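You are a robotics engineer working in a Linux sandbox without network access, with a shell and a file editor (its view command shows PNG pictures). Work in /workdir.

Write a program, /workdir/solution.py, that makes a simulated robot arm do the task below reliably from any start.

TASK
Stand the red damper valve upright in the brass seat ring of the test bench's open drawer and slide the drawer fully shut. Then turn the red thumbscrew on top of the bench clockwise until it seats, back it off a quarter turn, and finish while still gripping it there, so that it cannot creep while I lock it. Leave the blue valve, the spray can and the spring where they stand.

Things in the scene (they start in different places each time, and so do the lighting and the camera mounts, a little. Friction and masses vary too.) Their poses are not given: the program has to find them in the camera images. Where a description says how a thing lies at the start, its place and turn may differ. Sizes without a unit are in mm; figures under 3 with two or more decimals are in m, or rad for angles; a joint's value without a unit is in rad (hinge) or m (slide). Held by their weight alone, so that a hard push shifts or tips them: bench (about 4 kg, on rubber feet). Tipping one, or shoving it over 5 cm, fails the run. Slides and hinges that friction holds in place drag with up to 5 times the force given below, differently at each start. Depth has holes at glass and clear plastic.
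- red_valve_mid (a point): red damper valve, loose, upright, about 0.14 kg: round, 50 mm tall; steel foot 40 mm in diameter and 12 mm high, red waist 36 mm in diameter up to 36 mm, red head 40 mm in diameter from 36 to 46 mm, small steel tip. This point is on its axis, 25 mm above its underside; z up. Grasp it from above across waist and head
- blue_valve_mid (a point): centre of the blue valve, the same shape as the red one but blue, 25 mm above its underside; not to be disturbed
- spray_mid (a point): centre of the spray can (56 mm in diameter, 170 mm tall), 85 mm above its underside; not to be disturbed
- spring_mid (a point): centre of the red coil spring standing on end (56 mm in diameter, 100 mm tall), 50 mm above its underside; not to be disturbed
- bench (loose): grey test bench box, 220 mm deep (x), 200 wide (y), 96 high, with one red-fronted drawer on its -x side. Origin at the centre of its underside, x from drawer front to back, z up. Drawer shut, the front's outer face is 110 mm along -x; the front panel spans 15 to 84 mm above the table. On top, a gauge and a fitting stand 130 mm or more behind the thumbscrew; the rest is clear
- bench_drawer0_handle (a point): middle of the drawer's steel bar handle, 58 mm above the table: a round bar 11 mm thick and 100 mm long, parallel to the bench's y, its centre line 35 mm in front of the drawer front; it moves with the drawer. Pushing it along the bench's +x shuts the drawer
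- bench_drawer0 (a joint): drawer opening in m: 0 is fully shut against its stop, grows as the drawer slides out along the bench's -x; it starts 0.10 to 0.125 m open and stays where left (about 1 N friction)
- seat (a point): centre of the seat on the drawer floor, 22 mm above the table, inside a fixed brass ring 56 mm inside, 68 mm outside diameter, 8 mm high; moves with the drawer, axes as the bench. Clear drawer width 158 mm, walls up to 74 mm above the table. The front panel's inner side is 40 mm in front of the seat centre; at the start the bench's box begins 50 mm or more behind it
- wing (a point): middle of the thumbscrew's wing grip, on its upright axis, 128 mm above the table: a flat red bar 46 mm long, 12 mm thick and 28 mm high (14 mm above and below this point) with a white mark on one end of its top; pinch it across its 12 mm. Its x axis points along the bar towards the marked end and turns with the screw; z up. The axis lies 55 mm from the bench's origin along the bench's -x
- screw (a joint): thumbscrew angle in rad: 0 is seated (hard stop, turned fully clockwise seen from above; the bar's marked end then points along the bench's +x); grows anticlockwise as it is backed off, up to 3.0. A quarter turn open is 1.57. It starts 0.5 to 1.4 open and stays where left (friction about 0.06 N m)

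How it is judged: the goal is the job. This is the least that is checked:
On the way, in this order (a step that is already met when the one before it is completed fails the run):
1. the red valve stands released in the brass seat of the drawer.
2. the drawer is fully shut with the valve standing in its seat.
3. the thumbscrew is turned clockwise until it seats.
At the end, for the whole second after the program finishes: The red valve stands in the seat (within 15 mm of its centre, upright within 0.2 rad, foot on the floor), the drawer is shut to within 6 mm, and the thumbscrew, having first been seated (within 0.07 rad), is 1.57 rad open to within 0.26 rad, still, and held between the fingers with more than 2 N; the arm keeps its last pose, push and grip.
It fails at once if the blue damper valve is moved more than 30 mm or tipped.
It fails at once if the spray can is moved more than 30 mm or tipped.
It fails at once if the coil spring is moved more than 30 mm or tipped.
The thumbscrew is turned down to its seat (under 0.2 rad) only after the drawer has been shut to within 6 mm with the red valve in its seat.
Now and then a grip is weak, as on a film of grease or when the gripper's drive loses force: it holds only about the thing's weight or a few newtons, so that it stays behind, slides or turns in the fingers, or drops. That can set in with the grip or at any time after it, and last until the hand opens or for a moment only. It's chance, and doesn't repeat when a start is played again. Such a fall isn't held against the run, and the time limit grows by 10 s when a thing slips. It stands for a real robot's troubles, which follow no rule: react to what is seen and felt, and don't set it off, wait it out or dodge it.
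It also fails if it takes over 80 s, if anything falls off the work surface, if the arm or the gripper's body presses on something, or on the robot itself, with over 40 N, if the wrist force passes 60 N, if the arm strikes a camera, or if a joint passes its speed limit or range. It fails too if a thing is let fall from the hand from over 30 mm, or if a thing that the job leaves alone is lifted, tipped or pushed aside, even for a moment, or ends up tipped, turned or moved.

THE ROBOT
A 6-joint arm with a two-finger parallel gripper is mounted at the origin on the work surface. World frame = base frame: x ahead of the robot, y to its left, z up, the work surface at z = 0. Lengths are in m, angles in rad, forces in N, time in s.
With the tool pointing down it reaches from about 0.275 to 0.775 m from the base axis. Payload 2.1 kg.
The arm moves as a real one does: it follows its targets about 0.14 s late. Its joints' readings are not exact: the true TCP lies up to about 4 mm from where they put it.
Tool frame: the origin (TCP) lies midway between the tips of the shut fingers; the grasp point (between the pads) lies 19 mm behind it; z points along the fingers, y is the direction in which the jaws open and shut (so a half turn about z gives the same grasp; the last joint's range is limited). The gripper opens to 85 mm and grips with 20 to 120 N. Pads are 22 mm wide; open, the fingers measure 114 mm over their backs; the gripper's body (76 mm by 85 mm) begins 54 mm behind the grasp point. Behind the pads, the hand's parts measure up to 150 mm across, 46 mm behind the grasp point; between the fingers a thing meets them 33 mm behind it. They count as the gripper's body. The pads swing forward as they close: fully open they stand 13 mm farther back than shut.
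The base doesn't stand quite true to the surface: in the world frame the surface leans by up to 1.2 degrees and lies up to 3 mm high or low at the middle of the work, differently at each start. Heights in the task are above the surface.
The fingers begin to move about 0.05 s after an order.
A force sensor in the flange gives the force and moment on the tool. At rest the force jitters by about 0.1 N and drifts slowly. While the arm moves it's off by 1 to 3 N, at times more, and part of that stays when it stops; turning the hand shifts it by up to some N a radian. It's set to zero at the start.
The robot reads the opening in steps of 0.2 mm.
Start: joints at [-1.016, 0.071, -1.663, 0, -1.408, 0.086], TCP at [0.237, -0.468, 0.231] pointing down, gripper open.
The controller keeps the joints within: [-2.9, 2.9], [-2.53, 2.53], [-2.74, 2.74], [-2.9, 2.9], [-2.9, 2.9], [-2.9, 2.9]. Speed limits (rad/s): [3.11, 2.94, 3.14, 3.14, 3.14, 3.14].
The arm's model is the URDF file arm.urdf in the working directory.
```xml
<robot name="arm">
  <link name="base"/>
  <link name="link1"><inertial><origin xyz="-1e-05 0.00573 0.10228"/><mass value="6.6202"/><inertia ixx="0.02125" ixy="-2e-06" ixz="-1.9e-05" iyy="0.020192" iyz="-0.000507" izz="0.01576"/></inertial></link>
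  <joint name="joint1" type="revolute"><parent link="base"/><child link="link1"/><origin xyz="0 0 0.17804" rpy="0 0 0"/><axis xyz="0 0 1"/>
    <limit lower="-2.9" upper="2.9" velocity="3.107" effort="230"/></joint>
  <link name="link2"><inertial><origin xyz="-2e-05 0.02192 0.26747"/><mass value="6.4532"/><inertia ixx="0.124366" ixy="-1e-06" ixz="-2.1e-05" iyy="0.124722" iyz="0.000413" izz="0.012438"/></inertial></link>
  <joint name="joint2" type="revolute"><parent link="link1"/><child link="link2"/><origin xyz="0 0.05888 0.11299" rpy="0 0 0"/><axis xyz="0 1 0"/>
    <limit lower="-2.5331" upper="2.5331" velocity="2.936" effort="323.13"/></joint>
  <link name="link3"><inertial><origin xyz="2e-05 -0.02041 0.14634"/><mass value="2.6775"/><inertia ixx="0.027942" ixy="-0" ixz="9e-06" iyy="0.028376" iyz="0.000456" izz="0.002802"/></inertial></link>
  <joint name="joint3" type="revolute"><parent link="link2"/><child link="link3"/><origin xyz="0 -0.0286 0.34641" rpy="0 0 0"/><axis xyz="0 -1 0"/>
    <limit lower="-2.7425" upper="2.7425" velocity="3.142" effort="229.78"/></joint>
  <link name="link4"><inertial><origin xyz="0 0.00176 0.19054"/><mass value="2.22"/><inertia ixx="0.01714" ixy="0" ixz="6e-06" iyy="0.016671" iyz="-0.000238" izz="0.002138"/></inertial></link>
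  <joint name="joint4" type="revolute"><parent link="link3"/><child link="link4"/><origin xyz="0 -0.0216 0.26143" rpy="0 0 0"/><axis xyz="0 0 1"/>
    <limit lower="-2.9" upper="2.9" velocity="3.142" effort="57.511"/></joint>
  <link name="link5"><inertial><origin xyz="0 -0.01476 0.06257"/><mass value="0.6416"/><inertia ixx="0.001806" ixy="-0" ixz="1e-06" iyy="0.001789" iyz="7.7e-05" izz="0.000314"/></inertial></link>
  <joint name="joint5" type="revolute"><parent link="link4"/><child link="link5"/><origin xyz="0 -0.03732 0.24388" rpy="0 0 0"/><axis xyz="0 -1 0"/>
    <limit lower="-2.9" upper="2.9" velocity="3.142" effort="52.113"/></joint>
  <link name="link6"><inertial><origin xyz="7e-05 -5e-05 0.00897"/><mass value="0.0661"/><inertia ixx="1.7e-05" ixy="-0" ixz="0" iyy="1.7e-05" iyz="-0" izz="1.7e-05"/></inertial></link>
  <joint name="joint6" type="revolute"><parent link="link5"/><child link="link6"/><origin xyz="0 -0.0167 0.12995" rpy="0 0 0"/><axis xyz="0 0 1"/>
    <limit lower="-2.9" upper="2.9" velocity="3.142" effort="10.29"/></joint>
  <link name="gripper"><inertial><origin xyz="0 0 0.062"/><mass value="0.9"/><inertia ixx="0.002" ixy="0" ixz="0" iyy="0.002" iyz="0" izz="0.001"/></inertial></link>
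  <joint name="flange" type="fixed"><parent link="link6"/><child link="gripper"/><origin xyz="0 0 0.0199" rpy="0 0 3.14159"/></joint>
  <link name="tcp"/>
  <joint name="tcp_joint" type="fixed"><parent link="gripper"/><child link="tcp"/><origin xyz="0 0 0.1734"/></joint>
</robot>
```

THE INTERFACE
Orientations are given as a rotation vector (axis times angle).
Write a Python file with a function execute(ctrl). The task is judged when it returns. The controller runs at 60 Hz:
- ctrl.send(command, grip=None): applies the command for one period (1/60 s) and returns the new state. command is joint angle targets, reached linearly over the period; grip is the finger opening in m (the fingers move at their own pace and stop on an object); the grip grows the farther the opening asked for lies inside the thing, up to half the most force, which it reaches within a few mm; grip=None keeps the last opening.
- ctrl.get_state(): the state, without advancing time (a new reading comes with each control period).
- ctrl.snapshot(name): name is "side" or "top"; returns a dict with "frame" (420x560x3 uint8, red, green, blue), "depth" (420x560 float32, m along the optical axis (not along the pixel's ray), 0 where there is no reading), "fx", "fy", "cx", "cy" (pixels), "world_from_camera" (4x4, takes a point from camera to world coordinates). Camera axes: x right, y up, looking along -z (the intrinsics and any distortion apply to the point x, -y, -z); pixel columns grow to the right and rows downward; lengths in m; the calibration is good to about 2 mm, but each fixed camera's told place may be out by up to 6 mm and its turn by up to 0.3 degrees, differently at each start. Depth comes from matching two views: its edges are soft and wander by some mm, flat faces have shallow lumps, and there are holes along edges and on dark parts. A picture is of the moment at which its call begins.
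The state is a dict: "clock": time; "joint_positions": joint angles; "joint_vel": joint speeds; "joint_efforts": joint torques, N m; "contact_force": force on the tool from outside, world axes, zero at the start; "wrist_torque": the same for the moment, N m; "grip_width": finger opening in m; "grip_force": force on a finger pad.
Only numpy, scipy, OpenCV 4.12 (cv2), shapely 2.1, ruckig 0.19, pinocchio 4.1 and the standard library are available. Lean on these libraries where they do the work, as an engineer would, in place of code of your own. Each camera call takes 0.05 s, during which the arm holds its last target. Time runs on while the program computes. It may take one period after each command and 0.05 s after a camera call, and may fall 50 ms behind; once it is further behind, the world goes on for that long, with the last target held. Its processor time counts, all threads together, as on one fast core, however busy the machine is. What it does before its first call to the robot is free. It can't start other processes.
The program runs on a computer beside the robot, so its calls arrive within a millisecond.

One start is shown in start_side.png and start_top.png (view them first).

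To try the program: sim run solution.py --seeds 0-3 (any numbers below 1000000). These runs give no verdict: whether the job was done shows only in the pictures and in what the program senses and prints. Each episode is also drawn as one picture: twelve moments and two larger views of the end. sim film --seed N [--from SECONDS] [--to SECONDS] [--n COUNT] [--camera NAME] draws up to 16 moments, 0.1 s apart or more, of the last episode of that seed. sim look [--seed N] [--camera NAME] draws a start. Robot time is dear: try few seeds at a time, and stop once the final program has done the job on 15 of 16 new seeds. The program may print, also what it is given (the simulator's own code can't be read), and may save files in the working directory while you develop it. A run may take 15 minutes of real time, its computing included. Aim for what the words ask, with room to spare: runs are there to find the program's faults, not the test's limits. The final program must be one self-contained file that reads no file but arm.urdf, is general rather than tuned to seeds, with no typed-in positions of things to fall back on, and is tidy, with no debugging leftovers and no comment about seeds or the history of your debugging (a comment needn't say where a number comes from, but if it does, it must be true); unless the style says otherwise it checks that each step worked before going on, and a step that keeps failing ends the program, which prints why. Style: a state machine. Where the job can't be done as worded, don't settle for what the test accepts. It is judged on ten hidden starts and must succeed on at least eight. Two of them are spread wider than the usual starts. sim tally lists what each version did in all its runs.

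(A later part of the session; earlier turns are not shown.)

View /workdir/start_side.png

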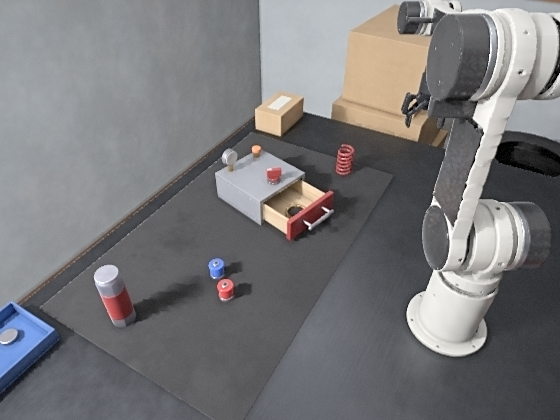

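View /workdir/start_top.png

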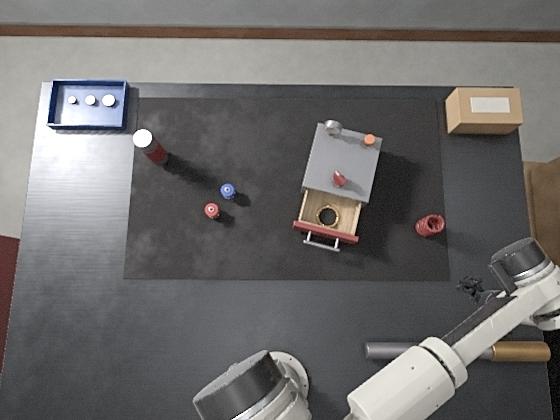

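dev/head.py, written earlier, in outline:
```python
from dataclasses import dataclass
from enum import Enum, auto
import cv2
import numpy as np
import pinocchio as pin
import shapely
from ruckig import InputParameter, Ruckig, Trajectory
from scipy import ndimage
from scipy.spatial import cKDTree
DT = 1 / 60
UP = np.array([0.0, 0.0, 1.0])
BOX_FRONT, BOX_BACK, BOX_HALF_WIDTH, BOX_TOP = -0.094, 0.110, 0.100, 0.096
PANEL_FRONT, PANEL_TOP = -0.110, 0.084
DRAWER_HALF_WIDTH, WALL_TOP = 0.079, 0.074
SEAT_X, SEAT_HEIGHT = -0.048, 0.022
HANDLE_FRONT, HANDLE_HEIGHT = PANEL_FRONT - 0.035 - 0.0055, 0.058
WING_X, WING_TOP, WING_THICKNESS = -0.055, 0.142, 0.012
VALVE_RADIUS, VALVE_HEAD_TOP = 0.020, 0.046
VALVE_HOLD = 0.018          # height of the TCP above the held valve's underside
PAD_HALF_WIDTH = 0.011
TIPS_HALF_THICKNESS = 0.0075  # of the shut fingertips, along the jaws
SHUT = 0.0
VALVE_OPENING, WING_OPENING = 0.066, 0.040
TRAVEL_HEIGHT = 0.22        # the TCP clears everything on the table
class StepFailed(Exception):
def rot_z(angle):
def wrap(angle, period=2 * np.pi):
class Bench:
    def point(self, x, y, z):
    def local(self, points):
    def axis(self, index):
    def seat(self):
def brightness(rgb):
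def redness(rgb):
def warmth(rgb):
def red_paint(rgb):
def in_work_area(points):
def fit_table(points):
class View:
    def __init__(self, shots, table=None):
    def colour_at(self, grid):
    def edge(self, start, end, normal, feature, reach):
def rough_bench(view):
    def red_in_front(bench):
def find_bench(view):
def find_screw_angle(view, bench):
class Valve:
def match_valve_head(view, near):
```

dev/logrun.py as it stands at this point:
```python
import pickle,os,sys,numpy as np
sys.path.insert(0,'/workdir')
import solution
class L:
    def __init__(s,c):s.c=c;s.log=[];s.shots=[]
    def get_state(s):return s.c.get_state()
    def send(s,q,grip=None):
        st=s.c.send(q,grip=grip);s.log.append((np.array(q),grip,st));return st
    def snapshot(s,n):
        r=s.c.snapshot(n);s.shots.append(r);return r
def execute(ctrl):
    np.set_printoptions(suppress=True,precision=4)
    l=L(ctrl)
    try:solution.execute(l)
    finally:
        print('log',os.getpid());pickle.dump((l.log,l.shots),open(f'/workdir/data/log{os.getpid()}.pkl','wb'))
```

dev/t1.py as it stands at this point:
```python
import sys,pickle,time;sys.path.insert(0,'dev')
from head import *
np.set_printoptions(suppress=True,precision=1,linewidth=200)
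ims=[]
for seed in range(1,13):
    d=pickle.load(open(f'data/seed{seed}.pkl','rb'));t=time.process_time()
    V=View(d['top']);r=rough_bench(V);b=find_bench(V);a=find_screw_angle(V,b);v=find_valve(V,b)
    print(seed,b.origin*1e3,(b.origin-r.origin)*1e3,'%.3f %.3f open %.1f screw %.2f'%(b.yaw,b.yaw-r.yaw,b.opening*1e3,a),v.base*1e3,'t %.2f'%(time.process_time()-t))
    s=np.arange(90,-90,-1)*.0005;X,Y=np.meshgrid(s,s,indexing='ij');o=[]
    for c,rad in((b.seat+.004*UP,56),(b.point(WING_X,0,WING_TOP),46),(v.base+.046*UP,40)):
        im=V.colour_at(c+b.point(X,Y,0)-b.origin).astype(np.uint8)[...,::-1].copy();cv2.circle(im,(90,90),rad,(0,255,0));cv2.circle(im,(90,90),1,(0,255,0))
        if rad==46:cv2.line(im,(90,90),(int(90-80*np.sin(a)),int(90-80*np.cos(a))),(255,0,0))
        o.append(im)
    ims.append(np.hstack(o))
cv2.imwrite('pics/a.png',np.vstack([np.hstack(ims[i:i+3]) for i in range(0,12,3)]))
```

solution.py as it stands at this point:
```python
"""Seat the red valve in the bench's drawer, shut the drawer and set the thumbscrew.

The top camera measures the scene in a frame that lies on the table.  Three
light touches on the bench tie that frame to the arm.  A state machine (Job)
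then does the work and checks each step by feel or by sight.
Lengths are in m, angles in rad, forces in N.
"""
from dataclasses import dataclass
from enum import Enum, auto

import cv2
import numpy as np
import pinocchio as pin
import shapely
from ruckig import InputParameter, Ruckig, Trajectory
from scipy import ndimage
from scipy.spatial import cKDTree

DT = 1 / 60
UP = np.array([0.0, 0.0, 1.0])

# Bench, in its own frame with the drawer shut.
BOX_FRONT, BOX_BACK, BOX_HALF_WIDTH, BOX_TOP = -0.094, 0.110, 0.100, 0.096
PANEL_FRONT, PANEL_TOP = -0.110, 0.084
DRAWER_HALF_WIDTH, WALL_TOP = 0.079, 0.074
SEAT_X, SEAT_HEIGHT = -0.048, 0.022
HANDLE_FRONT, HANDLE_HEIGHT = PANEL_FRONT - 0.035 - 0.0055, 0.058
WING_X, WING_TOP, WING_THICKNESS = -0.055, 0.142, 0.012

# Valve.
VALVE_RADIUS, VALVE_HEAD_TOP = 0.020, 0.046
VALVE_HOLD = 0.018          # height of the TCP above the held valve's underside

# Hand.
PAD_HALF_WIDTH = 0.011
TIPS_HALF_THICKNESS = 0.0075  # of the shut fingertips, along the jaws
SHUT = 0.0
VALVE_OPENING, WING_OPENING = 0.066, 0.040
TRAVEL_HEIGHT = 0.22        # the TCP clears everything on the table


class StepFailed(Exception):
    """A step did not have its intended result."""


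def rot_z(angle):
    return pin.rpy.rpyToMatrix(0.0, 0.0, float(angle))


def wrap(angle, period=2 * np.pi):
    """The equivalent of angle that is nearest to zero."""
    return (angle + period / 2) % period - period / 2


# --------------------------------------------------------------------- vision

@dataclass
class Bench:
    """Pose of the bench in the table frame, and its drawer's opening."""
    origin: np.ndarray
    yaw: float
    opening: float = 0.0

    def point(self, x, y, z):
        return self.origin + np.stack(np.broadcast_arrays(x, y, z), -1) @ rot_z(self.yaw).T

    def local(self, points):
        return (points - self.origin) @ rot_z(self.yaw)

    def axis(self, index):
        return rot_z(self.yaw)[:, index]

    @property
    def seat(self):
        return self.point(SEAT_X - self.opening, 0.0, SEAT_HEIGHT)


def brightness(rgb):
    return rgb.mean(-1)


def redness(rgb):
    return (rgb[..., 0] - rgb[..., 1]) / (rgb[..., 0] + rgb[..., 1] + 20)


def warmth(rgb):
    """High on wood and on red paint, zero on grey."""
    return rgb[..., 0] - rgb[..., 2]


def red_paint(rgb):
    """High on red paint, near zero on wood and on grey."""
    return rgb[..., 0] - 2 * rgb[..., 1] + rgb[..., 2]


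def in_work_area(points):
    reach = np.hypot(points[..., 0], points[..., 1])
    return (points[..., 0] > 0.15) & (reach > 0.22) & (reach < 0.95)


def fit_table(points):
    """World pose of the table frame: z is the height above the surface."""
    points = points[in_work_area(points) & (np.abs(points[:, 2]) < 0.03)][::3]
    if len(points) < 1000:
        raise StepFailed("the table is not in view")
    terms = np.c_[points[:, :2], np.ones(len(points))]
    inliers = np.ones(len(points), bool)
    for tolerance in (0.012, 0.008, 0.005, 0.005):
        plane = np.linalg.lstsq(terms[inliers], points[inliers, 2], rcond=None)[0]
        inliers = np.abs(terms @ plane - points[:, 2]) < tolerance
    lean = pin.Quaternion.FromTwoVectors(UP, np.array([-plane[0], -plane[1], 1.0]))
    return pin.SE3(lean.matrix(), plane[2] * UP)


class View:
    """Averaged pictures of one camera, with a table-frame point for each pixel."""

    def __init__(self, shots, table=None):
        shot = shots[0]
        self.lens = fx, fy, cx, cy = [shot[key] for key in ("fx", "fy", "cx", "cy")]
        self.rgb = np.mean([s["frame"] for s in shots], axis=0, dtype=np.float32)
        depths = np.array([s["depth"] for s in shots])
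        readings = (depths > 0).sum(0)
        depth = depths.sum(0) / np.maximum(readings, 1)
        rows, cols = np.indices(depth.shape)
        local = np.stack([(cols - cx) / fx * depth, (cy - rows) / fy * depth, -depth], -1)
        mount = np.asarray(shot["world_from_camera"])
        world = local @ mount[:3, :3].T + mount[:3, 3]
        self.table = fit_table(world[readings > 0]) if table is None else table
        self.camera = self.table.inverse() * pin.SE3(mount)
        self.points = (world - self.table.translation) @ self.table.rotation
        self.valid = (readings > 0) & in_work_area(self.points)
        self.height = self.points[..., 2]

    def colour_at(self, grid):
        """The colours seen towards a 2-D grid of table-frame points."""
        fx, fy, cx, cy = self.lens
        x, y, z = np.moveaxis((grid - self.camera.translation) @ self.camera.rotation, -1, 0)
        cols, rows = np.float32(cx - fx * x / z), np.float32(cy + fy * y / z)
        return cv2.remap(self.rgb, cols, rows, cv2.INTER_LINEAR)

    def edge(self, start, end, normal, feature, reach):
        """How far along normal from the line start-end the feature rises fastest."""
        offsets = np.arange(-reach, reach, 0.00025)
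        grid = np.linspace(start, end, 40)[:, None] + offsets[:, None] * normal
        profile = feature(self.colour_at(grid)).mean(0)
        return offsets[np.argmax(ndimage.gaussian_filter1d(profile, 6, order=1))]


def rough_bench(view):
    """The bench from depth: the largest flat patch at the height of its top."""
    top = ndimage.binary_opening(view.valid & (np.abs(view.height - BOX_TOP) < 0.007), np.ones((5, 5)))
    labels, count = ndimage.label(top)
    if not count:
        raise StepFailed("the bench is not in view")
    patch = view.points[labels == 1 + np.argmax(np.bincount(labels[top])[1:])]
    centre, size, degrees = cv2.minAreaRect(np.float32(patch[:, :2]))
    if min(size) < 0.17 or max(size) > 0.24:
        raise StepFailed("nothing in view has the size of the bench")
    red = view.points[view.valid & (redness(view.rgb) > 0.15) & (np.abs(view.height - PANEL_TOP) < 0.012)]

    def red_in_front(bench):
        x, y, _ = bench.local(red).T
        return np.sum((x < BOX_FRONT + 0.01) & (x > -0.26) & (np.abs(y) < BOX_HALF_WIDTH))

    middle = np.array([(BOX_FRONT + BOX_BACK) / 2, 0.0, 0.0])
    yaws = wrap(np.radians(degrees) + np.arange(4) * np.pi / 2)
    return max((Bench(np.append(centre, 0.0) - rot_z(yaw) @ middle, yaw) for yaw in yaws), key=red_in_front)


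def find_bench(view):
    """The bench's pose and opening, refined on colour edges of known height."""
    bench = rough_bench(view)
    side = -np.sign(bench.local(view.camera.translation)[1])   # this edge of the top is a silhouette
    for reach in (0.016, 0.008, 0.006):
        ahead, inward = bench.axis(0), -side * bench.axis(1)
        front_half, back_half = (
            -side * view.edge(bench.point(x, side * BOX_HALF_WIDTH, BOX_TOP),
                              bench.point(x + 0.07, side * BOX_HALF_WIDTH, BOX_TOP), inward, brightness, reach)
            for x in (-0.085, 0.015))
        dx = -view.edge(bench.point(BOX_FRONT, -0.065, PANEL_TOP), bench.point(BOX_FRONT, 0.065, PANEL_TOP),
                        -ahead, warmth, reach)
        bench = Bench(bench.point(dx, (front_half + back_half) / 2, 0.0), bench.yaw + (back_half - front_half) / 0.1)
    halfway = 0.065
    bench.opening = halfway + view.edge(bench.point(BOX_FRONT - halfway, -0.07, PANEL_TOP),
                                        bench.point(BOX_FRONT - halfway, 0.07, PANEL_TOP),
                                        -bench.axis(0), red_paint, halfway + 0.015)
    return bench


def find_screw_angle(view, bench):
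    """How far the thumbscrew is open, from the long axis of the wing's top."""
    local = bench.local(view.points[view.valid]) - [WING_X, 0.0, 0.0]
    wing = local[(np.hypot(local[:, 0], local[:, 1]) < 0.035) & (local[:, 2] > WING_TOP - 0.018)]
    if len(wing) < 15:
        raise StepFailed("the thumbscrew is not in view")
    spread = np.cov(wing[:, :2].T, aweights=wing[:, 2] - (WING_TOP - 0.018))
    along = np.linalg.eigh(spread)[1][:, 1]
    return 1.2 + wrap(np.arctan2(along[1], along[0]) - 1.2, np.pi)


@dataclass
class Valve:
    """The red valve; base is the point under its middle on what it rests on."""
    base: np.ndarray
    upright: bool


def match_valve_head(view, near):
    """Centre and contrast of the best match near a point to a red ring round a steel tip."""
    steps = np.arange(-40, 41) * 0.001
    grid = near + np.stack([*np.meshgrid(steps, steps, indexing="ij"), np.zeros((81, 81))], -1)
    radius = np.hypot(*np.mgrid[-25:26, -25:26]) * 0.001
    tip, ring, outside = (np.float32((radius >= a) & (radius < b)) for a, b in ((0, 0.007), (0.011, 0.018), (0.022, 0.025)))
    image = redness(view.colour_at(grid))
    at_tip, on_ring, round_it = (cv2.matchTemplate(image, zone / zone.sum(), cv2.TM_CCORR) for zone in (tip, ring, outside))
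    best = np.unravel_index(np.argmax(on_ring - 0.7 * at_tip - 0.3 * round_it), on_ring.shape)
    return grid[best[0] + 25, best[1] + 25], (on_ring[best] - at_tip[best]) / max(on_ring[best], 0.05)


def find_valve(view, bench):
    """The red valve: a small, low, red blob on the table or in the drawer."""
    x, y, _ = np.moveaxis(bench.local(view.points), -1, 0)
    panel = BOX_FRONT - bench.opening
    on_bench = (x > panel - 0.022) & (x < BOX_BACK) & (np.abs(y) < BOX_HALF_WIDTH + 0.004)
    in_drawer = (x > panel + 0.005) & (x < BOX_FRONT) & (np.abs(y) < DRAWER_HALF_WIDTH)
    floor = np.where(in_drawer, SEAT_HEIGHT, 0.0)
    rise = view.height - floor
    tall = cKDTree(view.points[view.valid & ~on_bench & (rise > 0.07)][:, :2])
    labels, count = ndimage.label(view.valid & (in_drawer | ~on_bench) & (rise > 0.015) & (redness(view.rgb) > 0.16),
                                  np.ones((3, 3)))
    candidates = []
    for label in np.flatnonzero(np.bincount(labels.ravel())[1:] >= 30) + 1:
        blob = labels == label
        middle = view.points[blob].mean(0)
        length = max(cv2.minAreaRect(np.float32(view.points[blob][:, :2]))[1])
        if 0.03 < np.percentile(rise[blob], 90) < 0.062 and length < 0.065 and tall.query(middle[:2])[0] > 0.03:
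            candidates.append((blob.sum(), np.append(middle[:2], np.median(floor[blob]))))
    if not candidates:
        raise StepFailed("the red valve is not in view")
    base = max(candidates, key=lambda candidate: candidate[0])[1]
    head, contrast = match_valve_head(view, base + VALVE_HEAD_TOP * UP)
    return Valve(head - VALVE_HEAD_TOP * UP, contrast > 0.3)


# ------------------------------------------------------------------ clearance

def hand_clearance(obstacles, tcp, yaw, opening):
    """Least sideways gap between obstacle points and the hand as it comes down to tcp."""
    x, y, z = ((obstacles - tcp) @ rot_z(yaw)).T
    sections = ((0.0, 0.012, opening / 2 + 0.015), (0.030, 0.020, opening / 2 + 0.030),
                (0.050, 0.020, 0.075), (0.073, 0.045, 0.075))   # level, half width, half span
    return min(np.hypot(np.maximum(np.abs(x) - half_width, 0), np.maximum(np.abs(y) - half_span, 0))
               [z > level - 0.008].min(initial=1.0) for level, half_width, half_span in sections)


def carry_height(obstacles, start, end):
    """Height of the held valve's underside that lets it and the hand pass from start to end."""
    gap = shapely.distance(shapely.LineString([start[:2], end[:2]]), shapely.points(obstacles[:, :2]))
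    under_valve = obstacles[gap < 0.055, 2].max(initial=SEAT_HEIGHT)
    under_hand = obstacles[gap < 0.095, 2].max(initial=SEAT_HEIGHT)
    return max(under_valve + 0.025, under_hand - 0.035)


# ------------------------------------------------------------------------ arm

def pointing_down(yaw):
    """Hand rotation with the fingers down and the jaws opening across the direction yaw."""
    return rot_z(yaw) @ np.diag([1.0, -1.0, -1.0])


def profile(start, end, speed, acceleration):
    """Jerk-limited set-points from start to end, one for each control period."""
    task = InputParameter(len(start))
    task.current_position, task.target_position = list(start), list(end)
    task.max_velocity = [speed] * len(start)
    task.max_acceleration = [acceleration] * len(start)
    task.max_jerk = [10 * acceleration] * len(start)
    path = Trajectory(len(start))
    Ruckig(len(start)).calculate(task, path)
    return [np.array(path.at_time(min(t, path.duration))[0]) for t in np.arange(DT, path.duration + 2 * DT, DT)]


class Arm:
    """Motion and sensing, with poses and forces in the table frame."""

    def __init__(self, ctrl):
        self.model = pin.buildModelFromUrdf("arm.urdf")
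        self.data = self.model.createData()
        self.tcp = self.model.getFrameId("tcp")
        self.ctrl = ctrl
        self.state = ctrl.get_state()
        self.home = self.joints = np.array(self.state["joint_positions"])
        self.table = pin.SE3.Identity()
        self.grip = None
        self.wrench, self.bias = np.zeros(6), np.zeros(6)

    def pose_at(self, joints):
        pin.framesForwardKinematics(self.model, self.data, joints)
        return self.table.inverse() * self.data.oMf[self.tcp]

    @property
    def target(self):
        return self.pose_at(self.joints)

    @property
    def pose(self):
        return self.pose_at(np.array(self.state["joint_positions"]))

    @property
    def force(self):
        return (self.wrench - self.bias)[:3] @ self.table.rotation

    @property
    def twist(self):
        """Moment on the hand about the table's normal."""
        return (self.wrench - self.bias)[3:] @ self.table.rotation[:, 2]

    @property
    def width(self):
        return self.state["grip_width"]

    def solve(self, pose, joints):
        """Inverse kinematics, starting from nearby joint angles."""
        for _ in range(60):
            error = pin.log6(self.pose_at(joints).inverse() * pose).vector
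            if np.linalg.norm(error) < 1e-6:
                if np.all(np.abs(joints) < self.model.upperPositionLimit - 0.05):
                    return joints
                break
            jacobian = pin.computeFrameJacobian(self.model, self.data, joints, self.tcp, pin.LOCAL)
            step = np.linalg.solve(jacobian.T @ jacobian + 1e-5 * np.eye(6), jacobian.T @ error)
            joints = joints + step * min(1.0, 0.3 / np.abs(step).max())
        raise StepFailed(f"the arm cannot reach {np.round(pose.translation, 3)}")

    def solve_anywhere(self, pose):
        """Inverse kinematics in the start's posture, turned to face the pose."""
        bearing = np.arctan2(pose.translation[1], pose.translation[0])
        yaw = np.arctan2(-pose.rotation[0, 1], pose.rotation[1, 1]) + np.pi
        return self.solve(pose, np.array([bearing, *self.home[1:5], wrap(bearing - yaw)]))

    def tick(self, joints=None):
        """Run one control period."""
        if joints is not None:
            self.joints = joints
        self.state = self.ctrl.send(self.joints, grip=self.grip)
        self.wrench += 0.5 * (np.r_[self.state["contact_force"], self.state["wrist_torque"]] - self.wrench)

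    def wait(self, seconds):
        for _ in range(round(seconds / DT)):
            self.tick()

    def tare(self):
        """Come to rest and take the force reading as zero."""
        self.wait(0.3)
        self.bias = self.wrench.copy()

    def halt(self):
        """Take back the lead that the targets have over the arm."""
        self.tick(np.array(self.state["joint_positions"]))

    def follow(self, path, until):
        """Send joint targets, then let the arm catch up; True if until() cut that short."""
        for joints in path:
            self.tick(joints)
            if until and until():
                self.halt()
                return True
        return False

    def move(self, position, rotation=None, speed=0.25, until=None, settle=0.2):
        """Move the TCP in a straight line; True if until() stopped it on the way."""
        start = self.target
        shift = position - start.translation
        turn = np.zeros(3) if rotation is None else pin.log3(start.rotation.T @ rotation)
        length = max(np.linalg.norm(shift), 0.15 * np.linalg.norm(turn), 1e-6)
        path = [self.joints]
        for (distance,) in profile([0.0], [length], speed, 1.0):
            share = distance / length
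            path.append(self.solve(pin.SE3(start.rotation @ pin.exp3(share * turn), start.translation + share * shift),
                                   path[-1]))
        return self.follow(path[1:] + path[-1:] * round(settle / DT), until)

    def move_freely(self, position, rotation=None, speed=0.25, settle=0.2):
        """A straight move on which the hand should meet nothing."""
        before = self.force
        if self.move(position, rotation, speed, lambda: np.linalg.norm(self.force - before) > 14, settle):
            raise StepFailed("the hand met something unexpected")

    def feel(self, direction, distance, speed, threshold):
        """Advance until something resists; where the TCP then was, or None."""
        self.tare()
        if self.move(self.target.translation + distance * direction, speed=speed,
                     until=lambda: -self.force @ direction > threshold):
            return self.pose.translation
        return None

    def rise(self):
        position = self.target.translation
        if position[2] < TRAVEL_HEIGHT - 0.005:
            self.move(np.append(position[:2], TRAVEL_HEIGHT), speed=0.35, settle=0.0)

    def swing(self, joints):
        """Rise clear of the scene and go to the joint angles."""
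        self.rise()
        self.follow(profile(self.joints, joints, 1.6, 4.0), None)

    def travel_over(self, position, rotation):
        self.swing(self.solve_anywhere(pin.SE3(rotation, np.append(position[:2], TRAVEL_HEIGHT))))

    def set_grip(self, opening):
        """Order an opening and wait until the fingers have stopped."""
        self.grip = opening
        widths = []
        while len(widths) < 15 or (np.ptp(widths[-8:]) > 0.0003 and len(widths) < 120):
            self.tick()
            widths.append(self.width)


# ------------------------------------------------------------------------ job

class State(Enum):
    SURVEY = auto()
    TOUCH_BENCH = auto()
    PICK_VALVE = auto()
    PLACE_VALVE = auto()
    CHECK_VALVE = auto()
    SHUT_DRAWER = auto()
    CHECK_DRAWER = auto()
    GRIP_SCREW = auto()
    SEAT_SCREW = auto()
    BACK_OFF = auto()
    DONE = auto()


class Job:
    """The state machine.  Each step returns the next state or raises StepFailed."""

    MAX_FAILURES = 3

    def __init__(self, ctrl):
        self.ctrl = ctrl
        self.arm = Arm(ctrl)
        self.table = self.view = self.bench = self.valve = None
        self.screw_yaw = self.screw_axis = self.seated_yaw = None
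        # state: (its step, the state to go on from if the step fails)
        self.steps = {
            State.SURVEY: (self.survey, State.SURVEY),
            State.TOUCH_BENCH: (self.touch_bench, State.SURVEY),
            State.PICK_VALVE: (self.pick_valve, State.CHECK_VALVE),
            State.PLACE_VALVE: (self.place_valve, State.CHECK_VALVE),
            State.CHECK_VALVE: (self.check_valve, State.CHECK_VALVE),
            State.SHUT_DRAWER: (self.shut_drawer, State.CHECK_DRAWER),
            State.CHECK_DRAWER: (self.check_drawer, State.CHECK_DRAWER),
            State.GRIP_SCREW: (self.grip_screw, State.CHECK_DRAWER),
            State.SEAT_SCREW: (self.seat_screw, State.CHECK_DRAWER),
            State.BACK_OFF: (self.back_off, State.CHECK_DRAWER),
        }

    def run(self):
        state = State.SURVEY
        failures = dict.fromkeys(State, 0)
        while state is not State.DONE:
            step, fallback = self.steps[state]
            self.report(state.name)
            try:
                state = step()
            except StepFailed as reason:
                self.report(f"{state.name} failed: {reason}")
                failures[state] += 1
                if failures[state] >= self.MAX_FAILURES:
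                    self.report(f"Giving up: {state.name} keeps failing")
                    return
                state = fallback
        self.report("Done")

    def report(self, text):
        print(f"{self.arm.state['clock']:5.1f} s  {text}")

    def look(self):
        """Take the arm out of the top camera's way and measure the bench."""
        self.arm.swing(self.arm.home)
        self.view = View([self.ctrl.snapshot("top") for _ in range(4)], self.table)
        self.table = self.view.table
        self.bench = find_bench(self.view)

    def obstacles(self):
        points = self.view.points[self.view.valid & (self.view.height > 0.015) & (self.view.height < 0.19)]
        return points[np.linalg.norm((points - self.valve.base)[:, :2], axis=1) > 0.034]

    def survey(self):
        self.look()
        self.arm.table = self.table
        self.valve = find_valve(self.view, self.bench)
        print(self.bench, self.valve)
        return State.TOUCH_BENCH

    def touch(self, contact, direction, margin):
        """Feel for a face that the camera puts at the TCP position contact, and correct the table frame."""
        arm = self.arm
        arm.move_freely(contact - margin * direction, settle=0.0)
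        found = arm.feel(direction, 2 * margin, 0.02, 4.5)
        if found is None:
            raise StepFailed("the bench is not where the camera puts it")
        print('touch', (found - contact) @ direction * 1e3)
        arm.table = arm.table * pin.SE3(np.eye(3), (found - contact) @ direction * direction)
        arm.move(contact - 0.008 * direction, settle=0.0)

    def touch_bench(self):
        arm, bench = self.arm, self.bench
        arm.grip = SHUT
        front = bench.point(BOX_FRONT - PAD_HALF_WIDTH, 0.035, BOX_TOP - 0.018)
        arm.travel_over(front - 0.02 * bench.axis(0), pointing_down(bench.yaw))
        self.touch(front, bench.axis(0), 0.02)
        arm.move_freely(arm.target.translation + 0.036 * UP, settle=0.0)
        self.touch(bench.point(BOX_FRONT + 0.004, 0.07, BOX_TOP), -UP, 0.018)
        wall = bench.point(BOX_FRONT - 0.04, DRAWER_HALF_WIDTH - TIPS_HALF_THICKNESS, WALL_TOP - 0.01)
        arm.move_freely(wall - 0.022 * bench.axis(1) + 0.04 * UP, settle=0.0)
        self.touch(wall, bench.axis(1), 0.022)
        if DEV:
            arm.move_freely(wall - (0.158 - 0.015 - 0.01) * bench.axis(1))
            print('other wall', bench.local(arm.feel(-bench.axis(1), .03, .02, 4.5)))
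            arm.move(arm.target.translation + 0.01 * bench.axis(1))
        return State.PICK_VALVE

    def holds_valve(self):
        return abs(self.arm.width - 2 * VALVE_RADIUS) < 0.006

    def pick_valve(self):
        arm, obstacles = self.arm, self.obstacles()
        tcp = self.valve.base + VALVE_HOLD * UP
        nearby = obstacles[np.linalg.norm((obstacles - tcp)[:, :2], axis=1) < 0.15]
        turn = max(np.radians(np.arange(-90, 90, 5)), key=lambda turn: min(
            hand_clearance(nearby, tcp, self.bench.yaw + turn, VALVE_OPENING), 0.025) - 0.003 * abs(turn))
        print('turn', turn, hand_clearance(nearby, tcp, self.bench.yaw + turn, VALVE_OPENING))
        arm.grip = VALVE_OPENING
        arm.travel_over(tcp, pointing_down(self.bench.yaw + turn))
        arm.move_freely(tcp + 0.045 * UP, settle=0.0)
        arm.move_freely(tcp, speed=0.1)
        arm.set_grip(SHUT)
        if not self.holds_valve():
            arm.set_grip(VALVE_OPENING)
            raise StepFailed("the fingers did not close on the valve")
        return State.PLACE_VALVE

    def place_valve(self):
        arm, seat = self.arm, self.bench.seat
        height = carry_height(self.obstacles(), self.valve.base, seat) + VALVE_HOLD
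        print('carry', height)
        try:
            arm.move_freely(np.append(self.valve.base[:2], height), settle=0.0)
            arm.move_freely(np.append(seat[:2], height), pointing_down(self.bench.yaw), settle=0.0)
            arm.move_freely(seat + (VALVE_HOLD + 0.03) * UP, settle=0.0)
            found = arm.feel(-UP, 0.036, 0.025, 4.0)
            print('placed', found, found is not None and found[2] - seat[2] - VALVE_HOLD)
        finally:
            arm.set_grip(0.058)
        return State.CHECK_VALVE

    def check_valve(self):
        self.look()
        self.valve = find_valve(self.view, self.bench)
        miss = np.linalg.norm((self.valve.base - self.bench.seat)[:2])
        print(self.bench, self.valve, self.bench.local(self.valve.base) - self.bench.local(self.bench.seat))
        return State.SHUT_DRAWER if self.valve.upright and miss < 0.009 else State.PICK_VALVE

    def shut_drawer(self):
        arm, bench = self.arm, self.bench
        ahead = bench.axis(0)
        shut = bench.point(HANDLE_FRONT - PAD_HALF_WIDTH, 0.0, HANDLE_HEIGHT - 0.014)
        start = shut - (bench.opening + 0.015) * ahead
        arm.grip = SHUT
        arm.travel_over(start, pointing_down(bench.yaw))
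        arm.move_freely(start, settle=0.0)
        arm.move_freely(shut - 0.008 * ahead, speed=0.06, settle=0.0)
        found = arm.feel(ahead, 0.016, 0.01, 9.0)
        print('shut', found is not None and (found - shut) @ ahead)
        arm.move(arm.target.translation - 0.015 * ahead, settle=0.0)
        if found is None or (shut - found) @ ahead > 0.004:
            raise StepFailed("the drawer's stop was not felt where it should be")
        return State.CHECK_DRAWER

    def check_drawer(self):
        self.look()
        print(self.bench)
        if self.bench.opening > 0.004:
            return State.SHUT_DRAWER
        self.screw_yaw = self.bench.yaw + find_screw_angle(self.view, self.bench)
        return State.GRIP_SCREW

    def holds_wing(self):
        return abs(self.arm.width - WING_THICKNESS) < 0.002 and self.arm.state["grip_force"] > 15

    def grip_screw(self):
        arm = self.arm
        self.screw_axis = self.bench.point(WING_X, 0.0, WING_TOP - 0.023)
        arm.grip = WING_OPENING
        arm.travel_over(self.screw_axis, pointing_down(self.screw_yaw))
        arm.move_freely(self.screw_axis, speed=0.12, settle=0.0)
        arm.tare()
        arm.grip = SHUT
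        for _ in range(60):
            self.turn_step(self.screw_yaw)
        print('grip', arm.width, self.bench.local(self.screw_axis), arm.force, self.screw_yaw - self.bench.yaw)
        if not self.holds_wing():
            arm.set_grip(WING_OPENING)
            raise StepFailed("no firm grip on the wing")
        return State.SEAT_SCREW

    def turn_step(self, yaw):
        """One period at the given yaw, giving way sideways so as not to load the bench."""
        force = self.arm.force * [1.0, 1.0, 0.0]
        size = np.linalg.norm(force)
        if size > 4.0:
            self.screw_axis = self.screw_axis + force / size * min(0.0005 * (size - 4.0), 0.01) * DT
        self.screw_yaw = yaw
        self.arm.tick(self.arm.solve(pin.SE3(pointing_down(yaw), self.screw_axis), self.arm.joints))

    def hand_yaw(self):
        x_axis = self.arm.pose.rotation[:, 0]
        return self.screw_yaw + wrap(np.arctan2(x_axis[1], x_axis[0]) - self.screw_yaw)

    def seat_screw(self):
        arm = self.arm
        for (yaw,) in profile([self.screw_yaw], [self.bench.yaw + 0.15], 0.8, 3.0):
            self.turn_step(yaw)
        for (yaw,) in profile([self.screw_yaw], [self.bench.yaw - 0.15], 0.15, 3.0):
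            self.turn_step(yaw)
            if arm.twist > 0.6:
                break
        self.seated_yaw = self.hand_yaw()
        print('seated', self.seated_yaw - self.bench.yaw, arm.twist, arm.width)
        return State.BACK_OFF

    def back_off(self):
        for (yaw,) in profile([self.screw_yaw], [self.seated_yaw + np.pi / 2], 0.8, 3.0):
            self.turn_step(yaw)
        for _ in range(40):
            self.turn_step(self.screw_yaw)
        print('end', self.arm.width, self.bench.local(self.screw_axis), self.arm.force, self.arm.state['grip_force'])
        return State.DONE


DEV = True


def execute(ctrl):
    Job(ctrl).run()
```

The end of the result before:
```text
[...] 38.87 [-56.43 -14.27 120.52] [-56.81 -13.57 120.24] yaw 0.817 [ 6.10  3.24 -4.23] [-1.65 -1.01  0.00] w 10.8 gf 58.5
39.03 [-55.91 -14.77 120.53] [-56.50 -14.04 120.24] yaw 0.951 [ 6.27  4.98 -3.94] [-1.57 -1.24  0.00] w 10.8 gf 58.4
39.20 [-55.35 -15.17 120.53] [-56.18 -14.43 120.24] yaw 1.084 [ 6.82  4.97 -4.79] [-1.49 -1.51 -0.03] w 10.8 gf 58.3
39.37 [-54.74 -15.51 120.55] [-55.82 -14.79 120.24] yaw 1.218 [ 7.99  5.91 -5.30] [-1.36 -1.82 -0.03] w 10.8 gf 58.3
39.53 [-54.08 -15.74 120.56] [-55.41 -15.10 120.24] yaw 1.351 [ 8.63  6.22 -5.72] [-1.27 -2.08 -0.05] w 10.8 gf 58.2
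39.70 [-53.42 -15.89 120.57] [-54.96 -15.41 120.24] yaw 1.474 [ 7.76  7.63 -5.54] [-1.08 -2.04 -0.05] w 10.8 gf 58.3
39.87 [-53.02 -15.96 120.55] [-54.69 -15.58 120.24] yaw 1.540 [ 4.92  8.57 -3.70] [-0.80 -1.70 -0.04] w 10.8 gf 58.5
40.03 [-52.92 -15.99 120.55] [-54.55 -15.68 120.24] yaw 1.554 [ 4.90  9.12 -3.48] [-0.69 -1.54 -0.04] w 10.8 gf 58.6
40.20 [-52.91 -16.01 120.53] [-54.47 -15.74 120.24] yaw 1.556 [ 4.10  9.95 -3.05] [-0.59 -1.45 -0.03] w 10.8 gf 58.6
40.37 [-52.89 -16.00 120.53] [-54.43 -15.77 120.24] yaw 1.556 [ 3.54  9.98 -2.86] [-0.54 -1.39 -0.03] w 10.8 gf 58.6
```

```bash
cd /workdir; cat > dev/seen.py <<'E'
import sys,pickle,numpy as np,cv2
sys.path.insert(0,'.');import solution as S
ims=[]
for a in sys.argv[1:]:
    log,shots=pickle.load(open(f'data/log{a}.pkl','rb'))
    V0=S.View(shots[:4]);V=S.View(shots[4:8],V0.table);b=S.find_bench(V);v=S.find_valve(V,b);print(v,b.local(v.base)-b.local(b.seat))
    s=np.arange(200,-200,-1)*.0003;X,Y=np.meshgrid(s,s,indexing='ij');o=[]
    for h in(.006,.046):
        im=V.colour_at(b.seat+h*S.UP+b.point(X,Y,0)-b.origin).astype(np.uint8)[...,::-1].copy();cv2.circle(im,(200,200),93 if h<.01 else 67,(0,255,0));cv2.circle(im,(200,200),1,(0,255,0));o.append(im)
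    ims.append(np.vstack(o))
cv2.imwrite('pics/a.png',np.hstack(ims))
E
python3 dev/seen.py 4586
```

View /workdir/pics/a.png

```text
Valve(base=array([ 0.49206826, -0.15129831,  0.022     ]), upright=np.True_) [3.68216687e-03 2.62042659e-03 6.93889390e-18]
```

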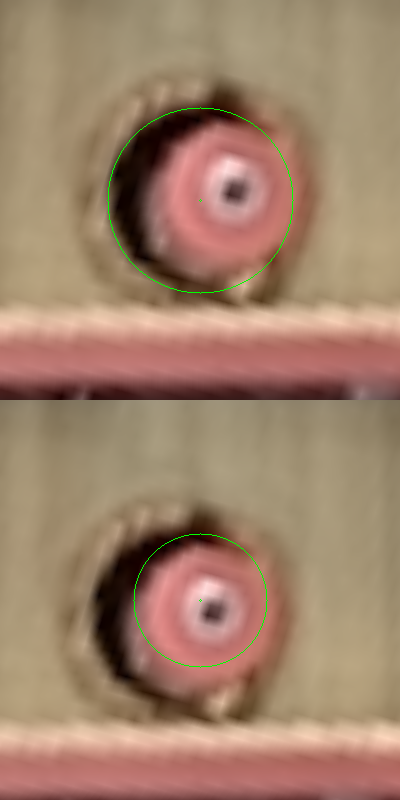

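```bash
cd /workdir; python3 - <<'E'
s=open('solution.py').read()
def R(a,b,n=1):
    global s
    assert s.count(a)>=1,a
    s=s.replace(a,b)
def B(a,b,new):
    global s
    i=s.index(a);j=s.index(b,i);s=s[:i]+new+s[j:]
R("TIPS_HALF_THICKNESS = 0.0075  # of the shut fingertips, along the jaws","TIPS_HALF_THICKNESS = 0.0127   # of the shut fingertips, along the jaws\nSENSOR_TO_TIPS = 0.175")
R("image = redness(view.colour_at(grid))","image = red_paint(view.colour_at(grid))")
R("max(on_ring[best], 0.05)","max(on_ring[best], 10.0)")
R("gap < 0.055","gap < 0.038")
R("under_valve + 0.025","under_valve + 0.022")
B("    @property\n    def force","    @property\n    def twist",'''    @property
    def force(self):
        """Force on the fingertips.  Its sideways part comes from the moment, which drifts far less."""
        force, moment = (self.wrench - self.bias).reshape(2, 3) @ self.table.rotation
        along = self.pose.rotation[:, 2]
        return (force @ along) * along + np.cross(moment, along) / SENSOR_TO_TIPS

''')
R("self.wrench += 0.5 *","self.wrench += 0.7 *")
R("yaw = np.arctan2(-pose.rotation[0, 1], pose.rotation[1, 1]) + np.pi","yaw = np.arctan2(pose.rotation[0, 1], -pose.rotation[1, 1])")
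B("    def move_freely","    def feel",'''    def move_freely(self, position, rotation=None, speed=0.25, settle=0.0, until=None):
        """A straight move on which the hand should meet nothing; True if until() stopped it."""
        before = self.force

        def blocked():
            return np.linalg.norm(self.force - before) > 12

        stopped = self.move(position, rotation, speed, lambda: blocked() or (until and until()), settle)
        if stopped and not (until and until()):
            raise StepFailed("the hand met something unexpected")
        return stopped

''')
B("    def travel_over","    def set_grip",'''    def travel_over(self, position, rotation, opening):
        """Go to travel height over a position, setting the fingers once they are clear."""
        joints = self.solve_anywhere(pin.SE3(rotation, np.append(position[:2], TRAVEL_HEIGHT)))
        self.rise()
        self.grip = opening
        self.swing(joints)

''')
B("    def touch(self","    def check_valve",'''    def touch(self, contact, direction, speed):
        """Feel for a face that the camera puts at the TCP position contact, and correct the table frame."""
        arm = self.arm
        arm.move_freely(contact - CAMERA_ERROR * direction)
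        found = arm.feel(direction, 2 * CAMERA_ERROR, speed, 4.0)
        if found is None:
            raise StepFailed("the bench is not where the camera puts it")
        print('touch', (found - contact) @ direction * 1e3)
        arm.table = arm.table * pin.SE3(np.eye(3), (found - contact) @ direction * direction)
        arm.move(contact - 0.008 * direction, settle=0.1)

    def touch_bench(self):
        """Touch the box's front edge, its top and a drawer wall."""
        arm, bench = self.arm, self.bench
        front = bench.point(BOX_FRONT - PAD_HALF_WIDTH, 0.03, BOX_TOP - 0.018)
        arm.travel_over(front - CAMERA_ERROR * bench.axis(0), pointing_down(bench.yaw), SHUT)
        self.touch(front, bench.axis(0), 0.02)
        arm.move_freely(arm.target.translation + (0.018 + CAMERA_ERROR) * UP)
        self.touch(bench.point(BOX_FRONT + 0.004, 0.07, BOX_TOP), -UP, 0.014)
        wall = bench.point(BOX_FRONT - 0.04, DRAWER_HALF_WIDTH - TIPS_HALF_THICKNESS, WALL_TOP - 0.01)
        arm.move_freely(wall - CAMERA_ERROR * bench.axis(1) + 0.04 * UP)
        self.touch(wall, bench.axis(1), 0.02)
        return State.PICK_VALVE

    def holds(self, thickness):
        """Whether the fingers press firmly on something of this thickness."""
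        return -0.007 < self.arm.width - thickness < 0.002 and self.arm.state["grip_force"] > 15

    def pick_valve(self):
        arm, obstacles = self.arm, self.obstacles()
        tcp = self.valve.base + VALVE_HOLD * UP
        nearby = obstacles[np.linalg.norm((obstacles - tcp)[:, :2], axis=1) < 0.15]
        turn = max(np.radians(np.arange(-90, 90, 5)), key=lambda turn: min(
            hand_clearance(nearby, tcp, self.bench.yaw + turn, VALVE_OPENING), 0.025) - 0.003 * abs(turn))
        print('turn', turn, hand_clearance(nearby, tcp, self.bench.yaw + turn, VALVE_OPENING))
        arm.travel_over(tcp, pointing_down(self.bench.yaw + turn), VALVE_OPENING)
        arm.move_freely(tcp + 0.045 * UP)
        arm.move_freely(tcp, speed=0.1, settle=0.2)
        arm.set_grip(SHUT)
        if not self.holds(2 * VALVE_RADIUS):
            arm.set_grip(VALVE_OPENING)
            raise StepFailed("no firm grip on the valve")
        return State.PLACE_VALVE

    def place_valve(self):
        arm, seat = self.arm, self.bench.seat
        height = carry_height(self.obstacles(), self.valve.base, seat) + VALVE_HOLD
        print('carry', height)
        try:
            arm.move_freely(np.append(self.valve.base[:2], height))
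            arm.move_freely(np.append(seat[:2], height), pointing_down(self.bench.yaw))
            arm.move_freely(seat + (VALVE_HOLD + 0.012) * UP, speed=0.06)
            found = arm.feel(-UP, 0.018, 0.012, 3.0)
            print('placed', found is not None and found[2] - seat[2] - VALVE_HOLD, arm.width)
        finally:
            arm.set_grip(0.058)
        return State.CHECK_VALVE

''')
R("TRAVEL_HEIGHT = 0.22 ","CAMERA_ERROR = 0.02\nTRAVEL_HEIGHT = 0.22 ")
R("""        arm.grip = SHUT
        arm.travel_over(start, pointing_down(bench.yaw))""","        arm.travel_over(start, pointing_down(bench.yaw), SHUT)")
R("""        arm.grip = WING_OPENING
        arm.travel_over(self.screw_axis, pointing_down(self.screw_yaw))""","        arm.travel_over(self.screw_axis, pointing_down(self.screw_yaw), WING_OPENING)")
R("0.016, 0.01, 9.0","0.016, 0.01, 7.5")
R("size > 4.0","size > 2.0");R("0.0005 * (size - 4.0)","0.0006 * (size - 2.0)")
R("DEV = True\n\n\n","")
open('solution.py','w').write(s)
E
python3 dev/seen.py 4586; sed -i 's/from head import/sys.path.insert(0,".");from solution import/' dev/t1.py; python3 dev/t1.py | cut -c 70-;  sim run dev/logrun.py --seeds 2-9 | grep -v -E "Bench\(origin.*[0-9]\)\)$|drawn"
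```

```text
Valve(base=array([ 0.48606826, -0.15829831,  0.022     ]), upright=np.True_) [-3.75117172e-03 -2.83351487e-03  6.93889390e-18]
ew 0.88 [481.6 125.5   0. ] t 0.16
 1.02 [506.4  94.3   0. ] t 0.17
w 1.00 [369.4 369.7   0. ] t 0.15
0.80 [642.  155.5   0. ] t 0.15
1.00 [581.2 277.9   0. ] t 0.16
07 [418.5 351.9   0. ] t 0.13
ew 1.33 [497.5 314.9   0. ] t 0.14
0.81 [437.1 339.5   0. ] t 0.20
.38 [515.1 410.9   0. ] t 0.24
crew 0.56 [563.7 275.1   0. ] t 0.12
crew 1.31 [506.3 280.4   0. ] t 0.13
w 0.57 [522.9 302.7   0. ] t 0.13
seed 2: ran (41.98 s, 0.11 s of it while the program computed)
  peaks (forces smoothed over 0.04 s; joint_speed as a share of its limit): {'wrist_N': 13.69, 'joint_speed': 0.51}
  printed:
      0.0 s  SURVEY
    Bench(origin=array([ 0.6774, -0.1256,  0.    ]), yaw=np.float64(-0.20514432729804555), opening=np.float64(0.11675000000000012)) Valve(base=array([0.5061, 0.0944, 0.    ]), upright=np.True_)
      0.0 s  TOUCH_BENCH
    touch -5.513685822582533
    touch 7.812783886797736
    touch -1.9535231431540239
     10.9 s  PICK_VALVE
    turn 0.7853981633974483 0.027185127844811294
     14.9 s  PLACE_VALVE
    carry 0.12532289205524474
    placed 0.0002637956489031333 0.038701
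     20.0 s  CHECK_VALVE
    Bench(origin=array([ 0.6774, -0.1255,  0.    ]), yaw=np.float64(-0.2055411865118989), opening=np.float64(0.11675000000000012)) Valve(base=array([ 0.5157, -0.0898,  0.022 ]), upright=np.True_) [-0.0008  0.002   0.    ]
     22.1 s  SHUT_DRAWER
    shut 0.001322206481778214
     28.7 s  CHECK_DRAWER
     30.7 s  GRIP_SCREW
    grip 0.010763 [-0.0538 -0.0013  0.119 ] [ 1.6874 -1.9162  3.9065] 1.044236565545363
     34.5 s  SEAT_SCREW
    seated -0.051680964026679765 0.6327326250278947 0.010992
     37.6 s  BACK_OFF
    end 0.010763 [-0.0533 -0.0013  0.119 ] [ 1.1694 -1.613   5.5694] 58.380106687545776
     40.6 s  Done
    log 5722
seed 3: ran (42.87 s, 0.12 s of it while the program computed)
  peaks (forces smoothed over 0.04 s; joint_speed as a share of its limit): {'wrist_N': 15.64, 'joint_speed': 0.51}
  printed:
      0.0 s  SURVEY
    Bench(origin=array([ 0.6802, -0.1517,  0.    ]), yaw=np.float64(0.03818705783275811), opening=np.float64(0.1045000000000001)) Valve(base=array([0.3701, 0.3695, 0.    ]), upright=np.True_)
      0.0 s  TOUCH_BENCH
    touch -2.433977860291079
    touch -2.368814442216899
    touch 4.5600064153075035
     10.6 s  PICK_VALVE
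    turn 0.0 1.0
     14.9 s  PLACE_VALVE
    carry 0.12440129802185708
    placed -0.0012599550015664658 0.038014
     21.6 s  CHECK_VALVE
    Bench(origin=array([ 0.6801, -0.1517,  0.    ]), yaw=np.float64(0.04105899826873194), opening=np.float64(0.1042500000000001)) Valve(base=array([ 0.5272, -0.1566,  0.022 ]), upright=np.True_) [-0.0007  0.0014  0.    ]
     23.7 s  SHUT_DRAWER
    shut 0.001465378245174375
     29.9 s  CHECK_DRAWER
     31.9 s  GRIP_SCREW
    grip 0.010763 [-0.054 -0.001  0.119] [ 2.7896 -0.4518  2.9163] 0.928121879708798
     35.8 s  SEAT_SCREW
    seated -0.01932977885489867 0.6545677100400448 0.010763
     38.5 s  BACK_OFF
    end 0.010763 [-0.0533 -0.0008  0.119 ] [ 0.9092 -1.623   5.7097] 59.97733533382416
     41.5 s  Done
    log 5724
seed 4: ran (40.51 s, 0.12 s of it while the program computed)
  peaks (forces smoothed over 0.04 s; joint_speed as a share of its limit): {'wrist_N': 14.26, 'joint_speed': 0.52}
  printed:
      0.0 s  SURVEY
    Bench(origin=array([ 0.7336, -0.0566,  0.    ]), yaw=np.float64(-0.2136802257981803), opening=np.float64(0.11775000000000012)) Valve(base=array([0.6413, 0.155 , 0.    ]), upright=np.True_)
      0.0 s  TOUCH_BENCH
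    touch 1.1300899136109848
    touch -10.21055191900945
    touch 1.0421880010581501
     10.2 s  PICK_VALVE
    turn 0.17453292519943295 0.022319514556644476
     13.9 s  PLACE_VALVE
    carry 0.10811262385819102
    placed -0.0002519321841372747 0.038014
     18.7 s  CHECK_VALVE
    Bench(origin=array([ 0.7335, -0.0566,  0.    ]), yaw=np.float64(-0.21335482424816715), opening=np.float64(0.11750000000000012)) Valve(base=array([ 0.5714, -0.0217,  0.022 ]), upright=np.True_) [-0.0003 -0.0002  0.    ]
     20.9 s  SHUT_DRAWER
    shut 0.001641363835517569
     27.6 s  CHECK_DRAWER
     29.8 s  GRIP_SCREW
    grip 0.010763 [-0.0541 -0.0011  0.119 ] [ 2.055  -4.0258  1.2751] 0.8133639410785583
     33.5 s  SEAT_SCREW
    seated -0.021279727547810212 0.6062035866300467 0.010763
     36.1 s  BACK_OFF
    end 0.010763 [-0.0528 -0.0023  0.119 ] [1.8028 1.2189 5.3375] 60.47923564910889
     39.1 s  Done
    log 5726
seed 5: ran (41.26 s, 0.06 s of it while the program computed)
  peaks (forces smoothed over 0.04 s; joint_speed as a share of its limit): {'wrist_N': 12.94, 'joint_speed': 0.51}
  printed:
      0.0 s  SURVEY
    Bench(origin=array([ 0.7169, -0.1234,  0.    ]), yaw=np.float64(-0.11158931946385087), opening=np.float64(0.1030000000000001)) Valve(base=array([0.581 , 0.2779, 0.    ]), upright=np.True_)
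      0.0 s  TOUCH_BENCH
    touch -0.6197342495347485
    touch -7.6245833076465654
    touch 1.5192324638786667
     10.2 s  PICK_VALVE
    turn 0.0 0.052169213155827746
     14.2 s  PLACE_VALVE
    carry 0.1239231852784178
    placed 0.00028574772327029027 0.038014
     20.1 s  CHECK_VALVE
    Bench(origin=array([ 0.7167, -0.1235,  0.    ]), yaw=np.float64(-0.11042374453946563), opening=np.float64(0.1032500000000001)) Valve(base=array([ 0.5643, -0.1048,  0.022 ]), upright=np.True_) [-0.0023  0.0017  0.    ]
     22.2 s  SHUT_DRAWER
    shut 0.0016456932539558949
     28.5 s  CHECK_DRAWER
     30.6 s  GRIP_SCREW
    grip 0.010763 [-0.054  -0.0011  0.119 ] [ 2.1756 -2.3016  2.2566] 0.8997148054636936
     34.3 s  SEAT_SCREW
    seated -0.005904895255515019 0.6307234020966459 0.010763
     36.9 s  BACK_OFF
    end 0.010763 [-0.0531 -0.0013  0.119 ] [ 1.6626 -0.8718  5.1901] 59.05590891838074
     40.0 s  Done
    log 5731
seed 6: ran (42.58 s, 0.07 s of it while the program computed)
  peaks (forces smoothed over 0.04 s; joint_speed as a share of its limit): {'wrist_N': 13.27, 'joint_speed': 0.52}
  printed:
      0.0 s  SURVEY
    Bench(origin=array([ 0.7014, -0.0322,  0.    ]), yaw=np.float64(-0.06080321169124858), opening=np.float64(0.12625000000000014)) Valve(base=array([0.4189, 0.3518, 0.    ]), upright=np.True_)
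      0.0 s  TOUCH_BENCH
    touch 0.0951565896305374
    touch -7.203406092006897
    touch 0.46385389988920667
     10.3 s  PICK_VALVE
    turn 0.0 1.0
     14.4 s  PLACE_VALVE
    carry 0.12436403051234683
    placed -0.0015277960122474198 0.038472
     20.4 s  CHECK_VALVE
    Bench(origin=array([ 0.7015, -0.0322,  0.    ]), yaw=np.float64(-0.06104765314412519), opening=np.float64(0.1265000000000001)) Valve(base=array([ 0.5287, -0.0215,  0.022 ]), upright=np.True_) [0.0014 0.0002 0.    ]
     22.6 s  SHUT_DRAWER
    shut 0.001188106927174008
     29.4 s  CHECK_DRAWER
     31.6 s  GRIP_SCREW
    grip 0.010763 [-0.0534 -0.0011  0.119 ] [ 2.6978 -3.2201  1.278 ] 1.0384430304604086
     35.4 s  SEAT_SCREW
    seated -0.017361929946623042 0.6042838109884394 0.010763
     38.2 s  BACK_OFF
    end 0.010763 [-0.0528 -0.0018  0.119 ] [ 0.9615 -1.2379  4.8597] 60.99085807800293
     41.2 s  Done
    log 7996
seed 7: ran (43.12 s, 0.05 s of it while the program computed)
  peaks (forces smoothed over 0.04 s; joint_speed as a share of its limit): {'wrist_N': 14.33, 'joint_speed': 0.51}
  printed:
      0.0 s  SURVEY
    Bench(origin=array([ 0.6632, -0.1547,  0.    ]), yaw=np.float64(-0.1361656587458493), opening=np.float64(0.10900000000000011)) Valve(base=array([0.498 , 0.3157, 0.    ]), upright=np.True_)
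      0.0 s  TOUCH_BENCH
    touch 0.8323236349340793
    touch 0.788110994409244
    touch 1.7493201815218395
     10.9 s  PICK_VALVE
    turn 0.0 0.06919540036948597
     15.0 s  PLACE_VALVE
    carry 0.12205094891852321
    placed -0.0007404259529530353 0.038701
     21.2 s  CHECK_VALVE
    Bench(origin=array([ 0.6634, -0.1547,  0.    ]), yaw=np.float64(-0.135220854137713), opening=np.float64(0.10925000000000011)) Valve(base=array([ 0.5082, -0.1318,  0.022 ]), upright=np.True_) [0.0004 0.0018 0.    ]
     23.2 s  SHUT_DRAWER
    shut 0.0010599600810457543
     29.5 s  CHECK_DRAWER
     31.6 s  GRIP_SCREW
    grip 0.010763 [-0.0534 -0.0006  0.119 ] [ 3.1849 -0.2639  2.9678] 1.3217871926694185
     35.6 s  SEAT_SCREW
    seated -0.018617572403245852 0.6227392946746181 0.010763
     38.8 s  BACK_OFF
    end 0.010763 [-0.0529 -0.0001  0.119 ] [ 0.1015 -1.9276  6.0871] 60.34019708633423
     41.8 s  Done
    log 8126
seed 8: ran (42.4 s)
  peaks (forces smoothed over 0.04 s; joint_speed as a share of its limit): {'wrist_N': 14.2, 'joint_speed': 0.51}
  printed:
      0.0 s  SURVEY
    Bench(origin=array([ 0.6725, -0.1222,  0.    ]), yaw=np.float64(0.1416295567324266), opening=np.float64(0.12350000000000012)) Valve(base=array([0.4364, 0.339 , 0.    ]), upright=np.True_)
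      0.0 s  TOUCH_BENCH
    touch -0.4877694573272745
    touch 2.2390716728235422
    touch 3.39370105634006
     10.9 s  PICK_VALVE
    turn 0.0 0.03259977530751201
     15.1 s  PLACE_VALVE
    carry 0.10221616162758904
    placed 0.0003163297474967665 0.038014
     21.0 s  CHECK_VALVE
    Bench(origin=array([ 0.6723, -0.1219,  0.    ]), yaw=np.float64(0.14124770247502094), opening=np.float64(0.12325000000000012)) Valve(base=array([ 0.5015, -0.1444,  0.022 ]), upright=np.True_) [-0.0011  0.0018  0.    ]
     23.0 s  SHUT_DRAWER
    shut 0.0015341640606438328
     29.6 s  CHECK_DRAWER
     31.6 s  GRIP_SCREW
    grip 0.010763 [-0.0539 -0.0009  0.119 ] [ 1.2777 -3.4913  3.2215] 0.8445675865957503
     35.4 s  SEAT_SCREW
    seated -0.023729066122291614 0.6126819106491491 0.010763
     38.0 s  BACK_OFF
    end 0.010763 [-0.0537 -0.0018  0.119 ] [ 1.6684 -0.4829  4.9019] 59.77478563785553
     41.1 s  Done
    log 8171
seed 9: ran (43.02 s, 0.05 s of it while the program computed)
  peaks (forces smoothed over 0.04 s; joint_speed as a share of its limit): {'wrist_N': 13.61, 'joint_speed': 0.51}
  printed:
      0.0 s  SURVEY
    Bench(origin=array([ 0.7106, -0.1071,  0.    ]), yaw=np.float64(0.1367683496067113), opening=np.float64(0.12000000000000012)) Valve(base=array([0.5148, 0.4112, 0.    ]), upright=np.True_)
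      0.0 s  TOUCH_BENCH
    touch -7.606235800125734
    touch 0.3749440071228044
    touch -0.4181870588191582
     10.3 s  PICK_VALVE
    turn 0.0 0.08337064477457497
     14.5 s  PLACE_VALVE
    carry 0.10058382495470243
    placed -0.0005327332696496469 0.038472
     20.6 s  CHECK_VALVE
    Bench(origin=array([ 0.7106, -0.1069,  0.    ]), yaw=np.float64(0.13620402261786452), opening=np.float64(0.12000000000000012)) Valve(base=array([ 0.5417, -0.1289,  0.022 ]), upright=np.True_) [-0.0023  0.0011  0.    ]
     22.7 s  SHUT_DRAWER
    shut 0.0014280091433652908
     29.2 s  CHECK_DRAWER
     31.2 s  GRIP_SCREW
    grip 0.011221 [-0.0524 -0.0006  0.119 ] [ 3.6512 -0.1738  2.7773] 1.4416505664982242
     35.5 s  SEAT_SCREW
    seated -0.00017485581634643643 0.6229328134003994 0.010763
     38.7 s  BACK_OFF
    end 0.010763 [-0.0518  0.0003  0.119 ] [-1.2637  0.5258  8.7051] 59.77588891983032
     41.7 s  Done
    log 8184
8 run
```

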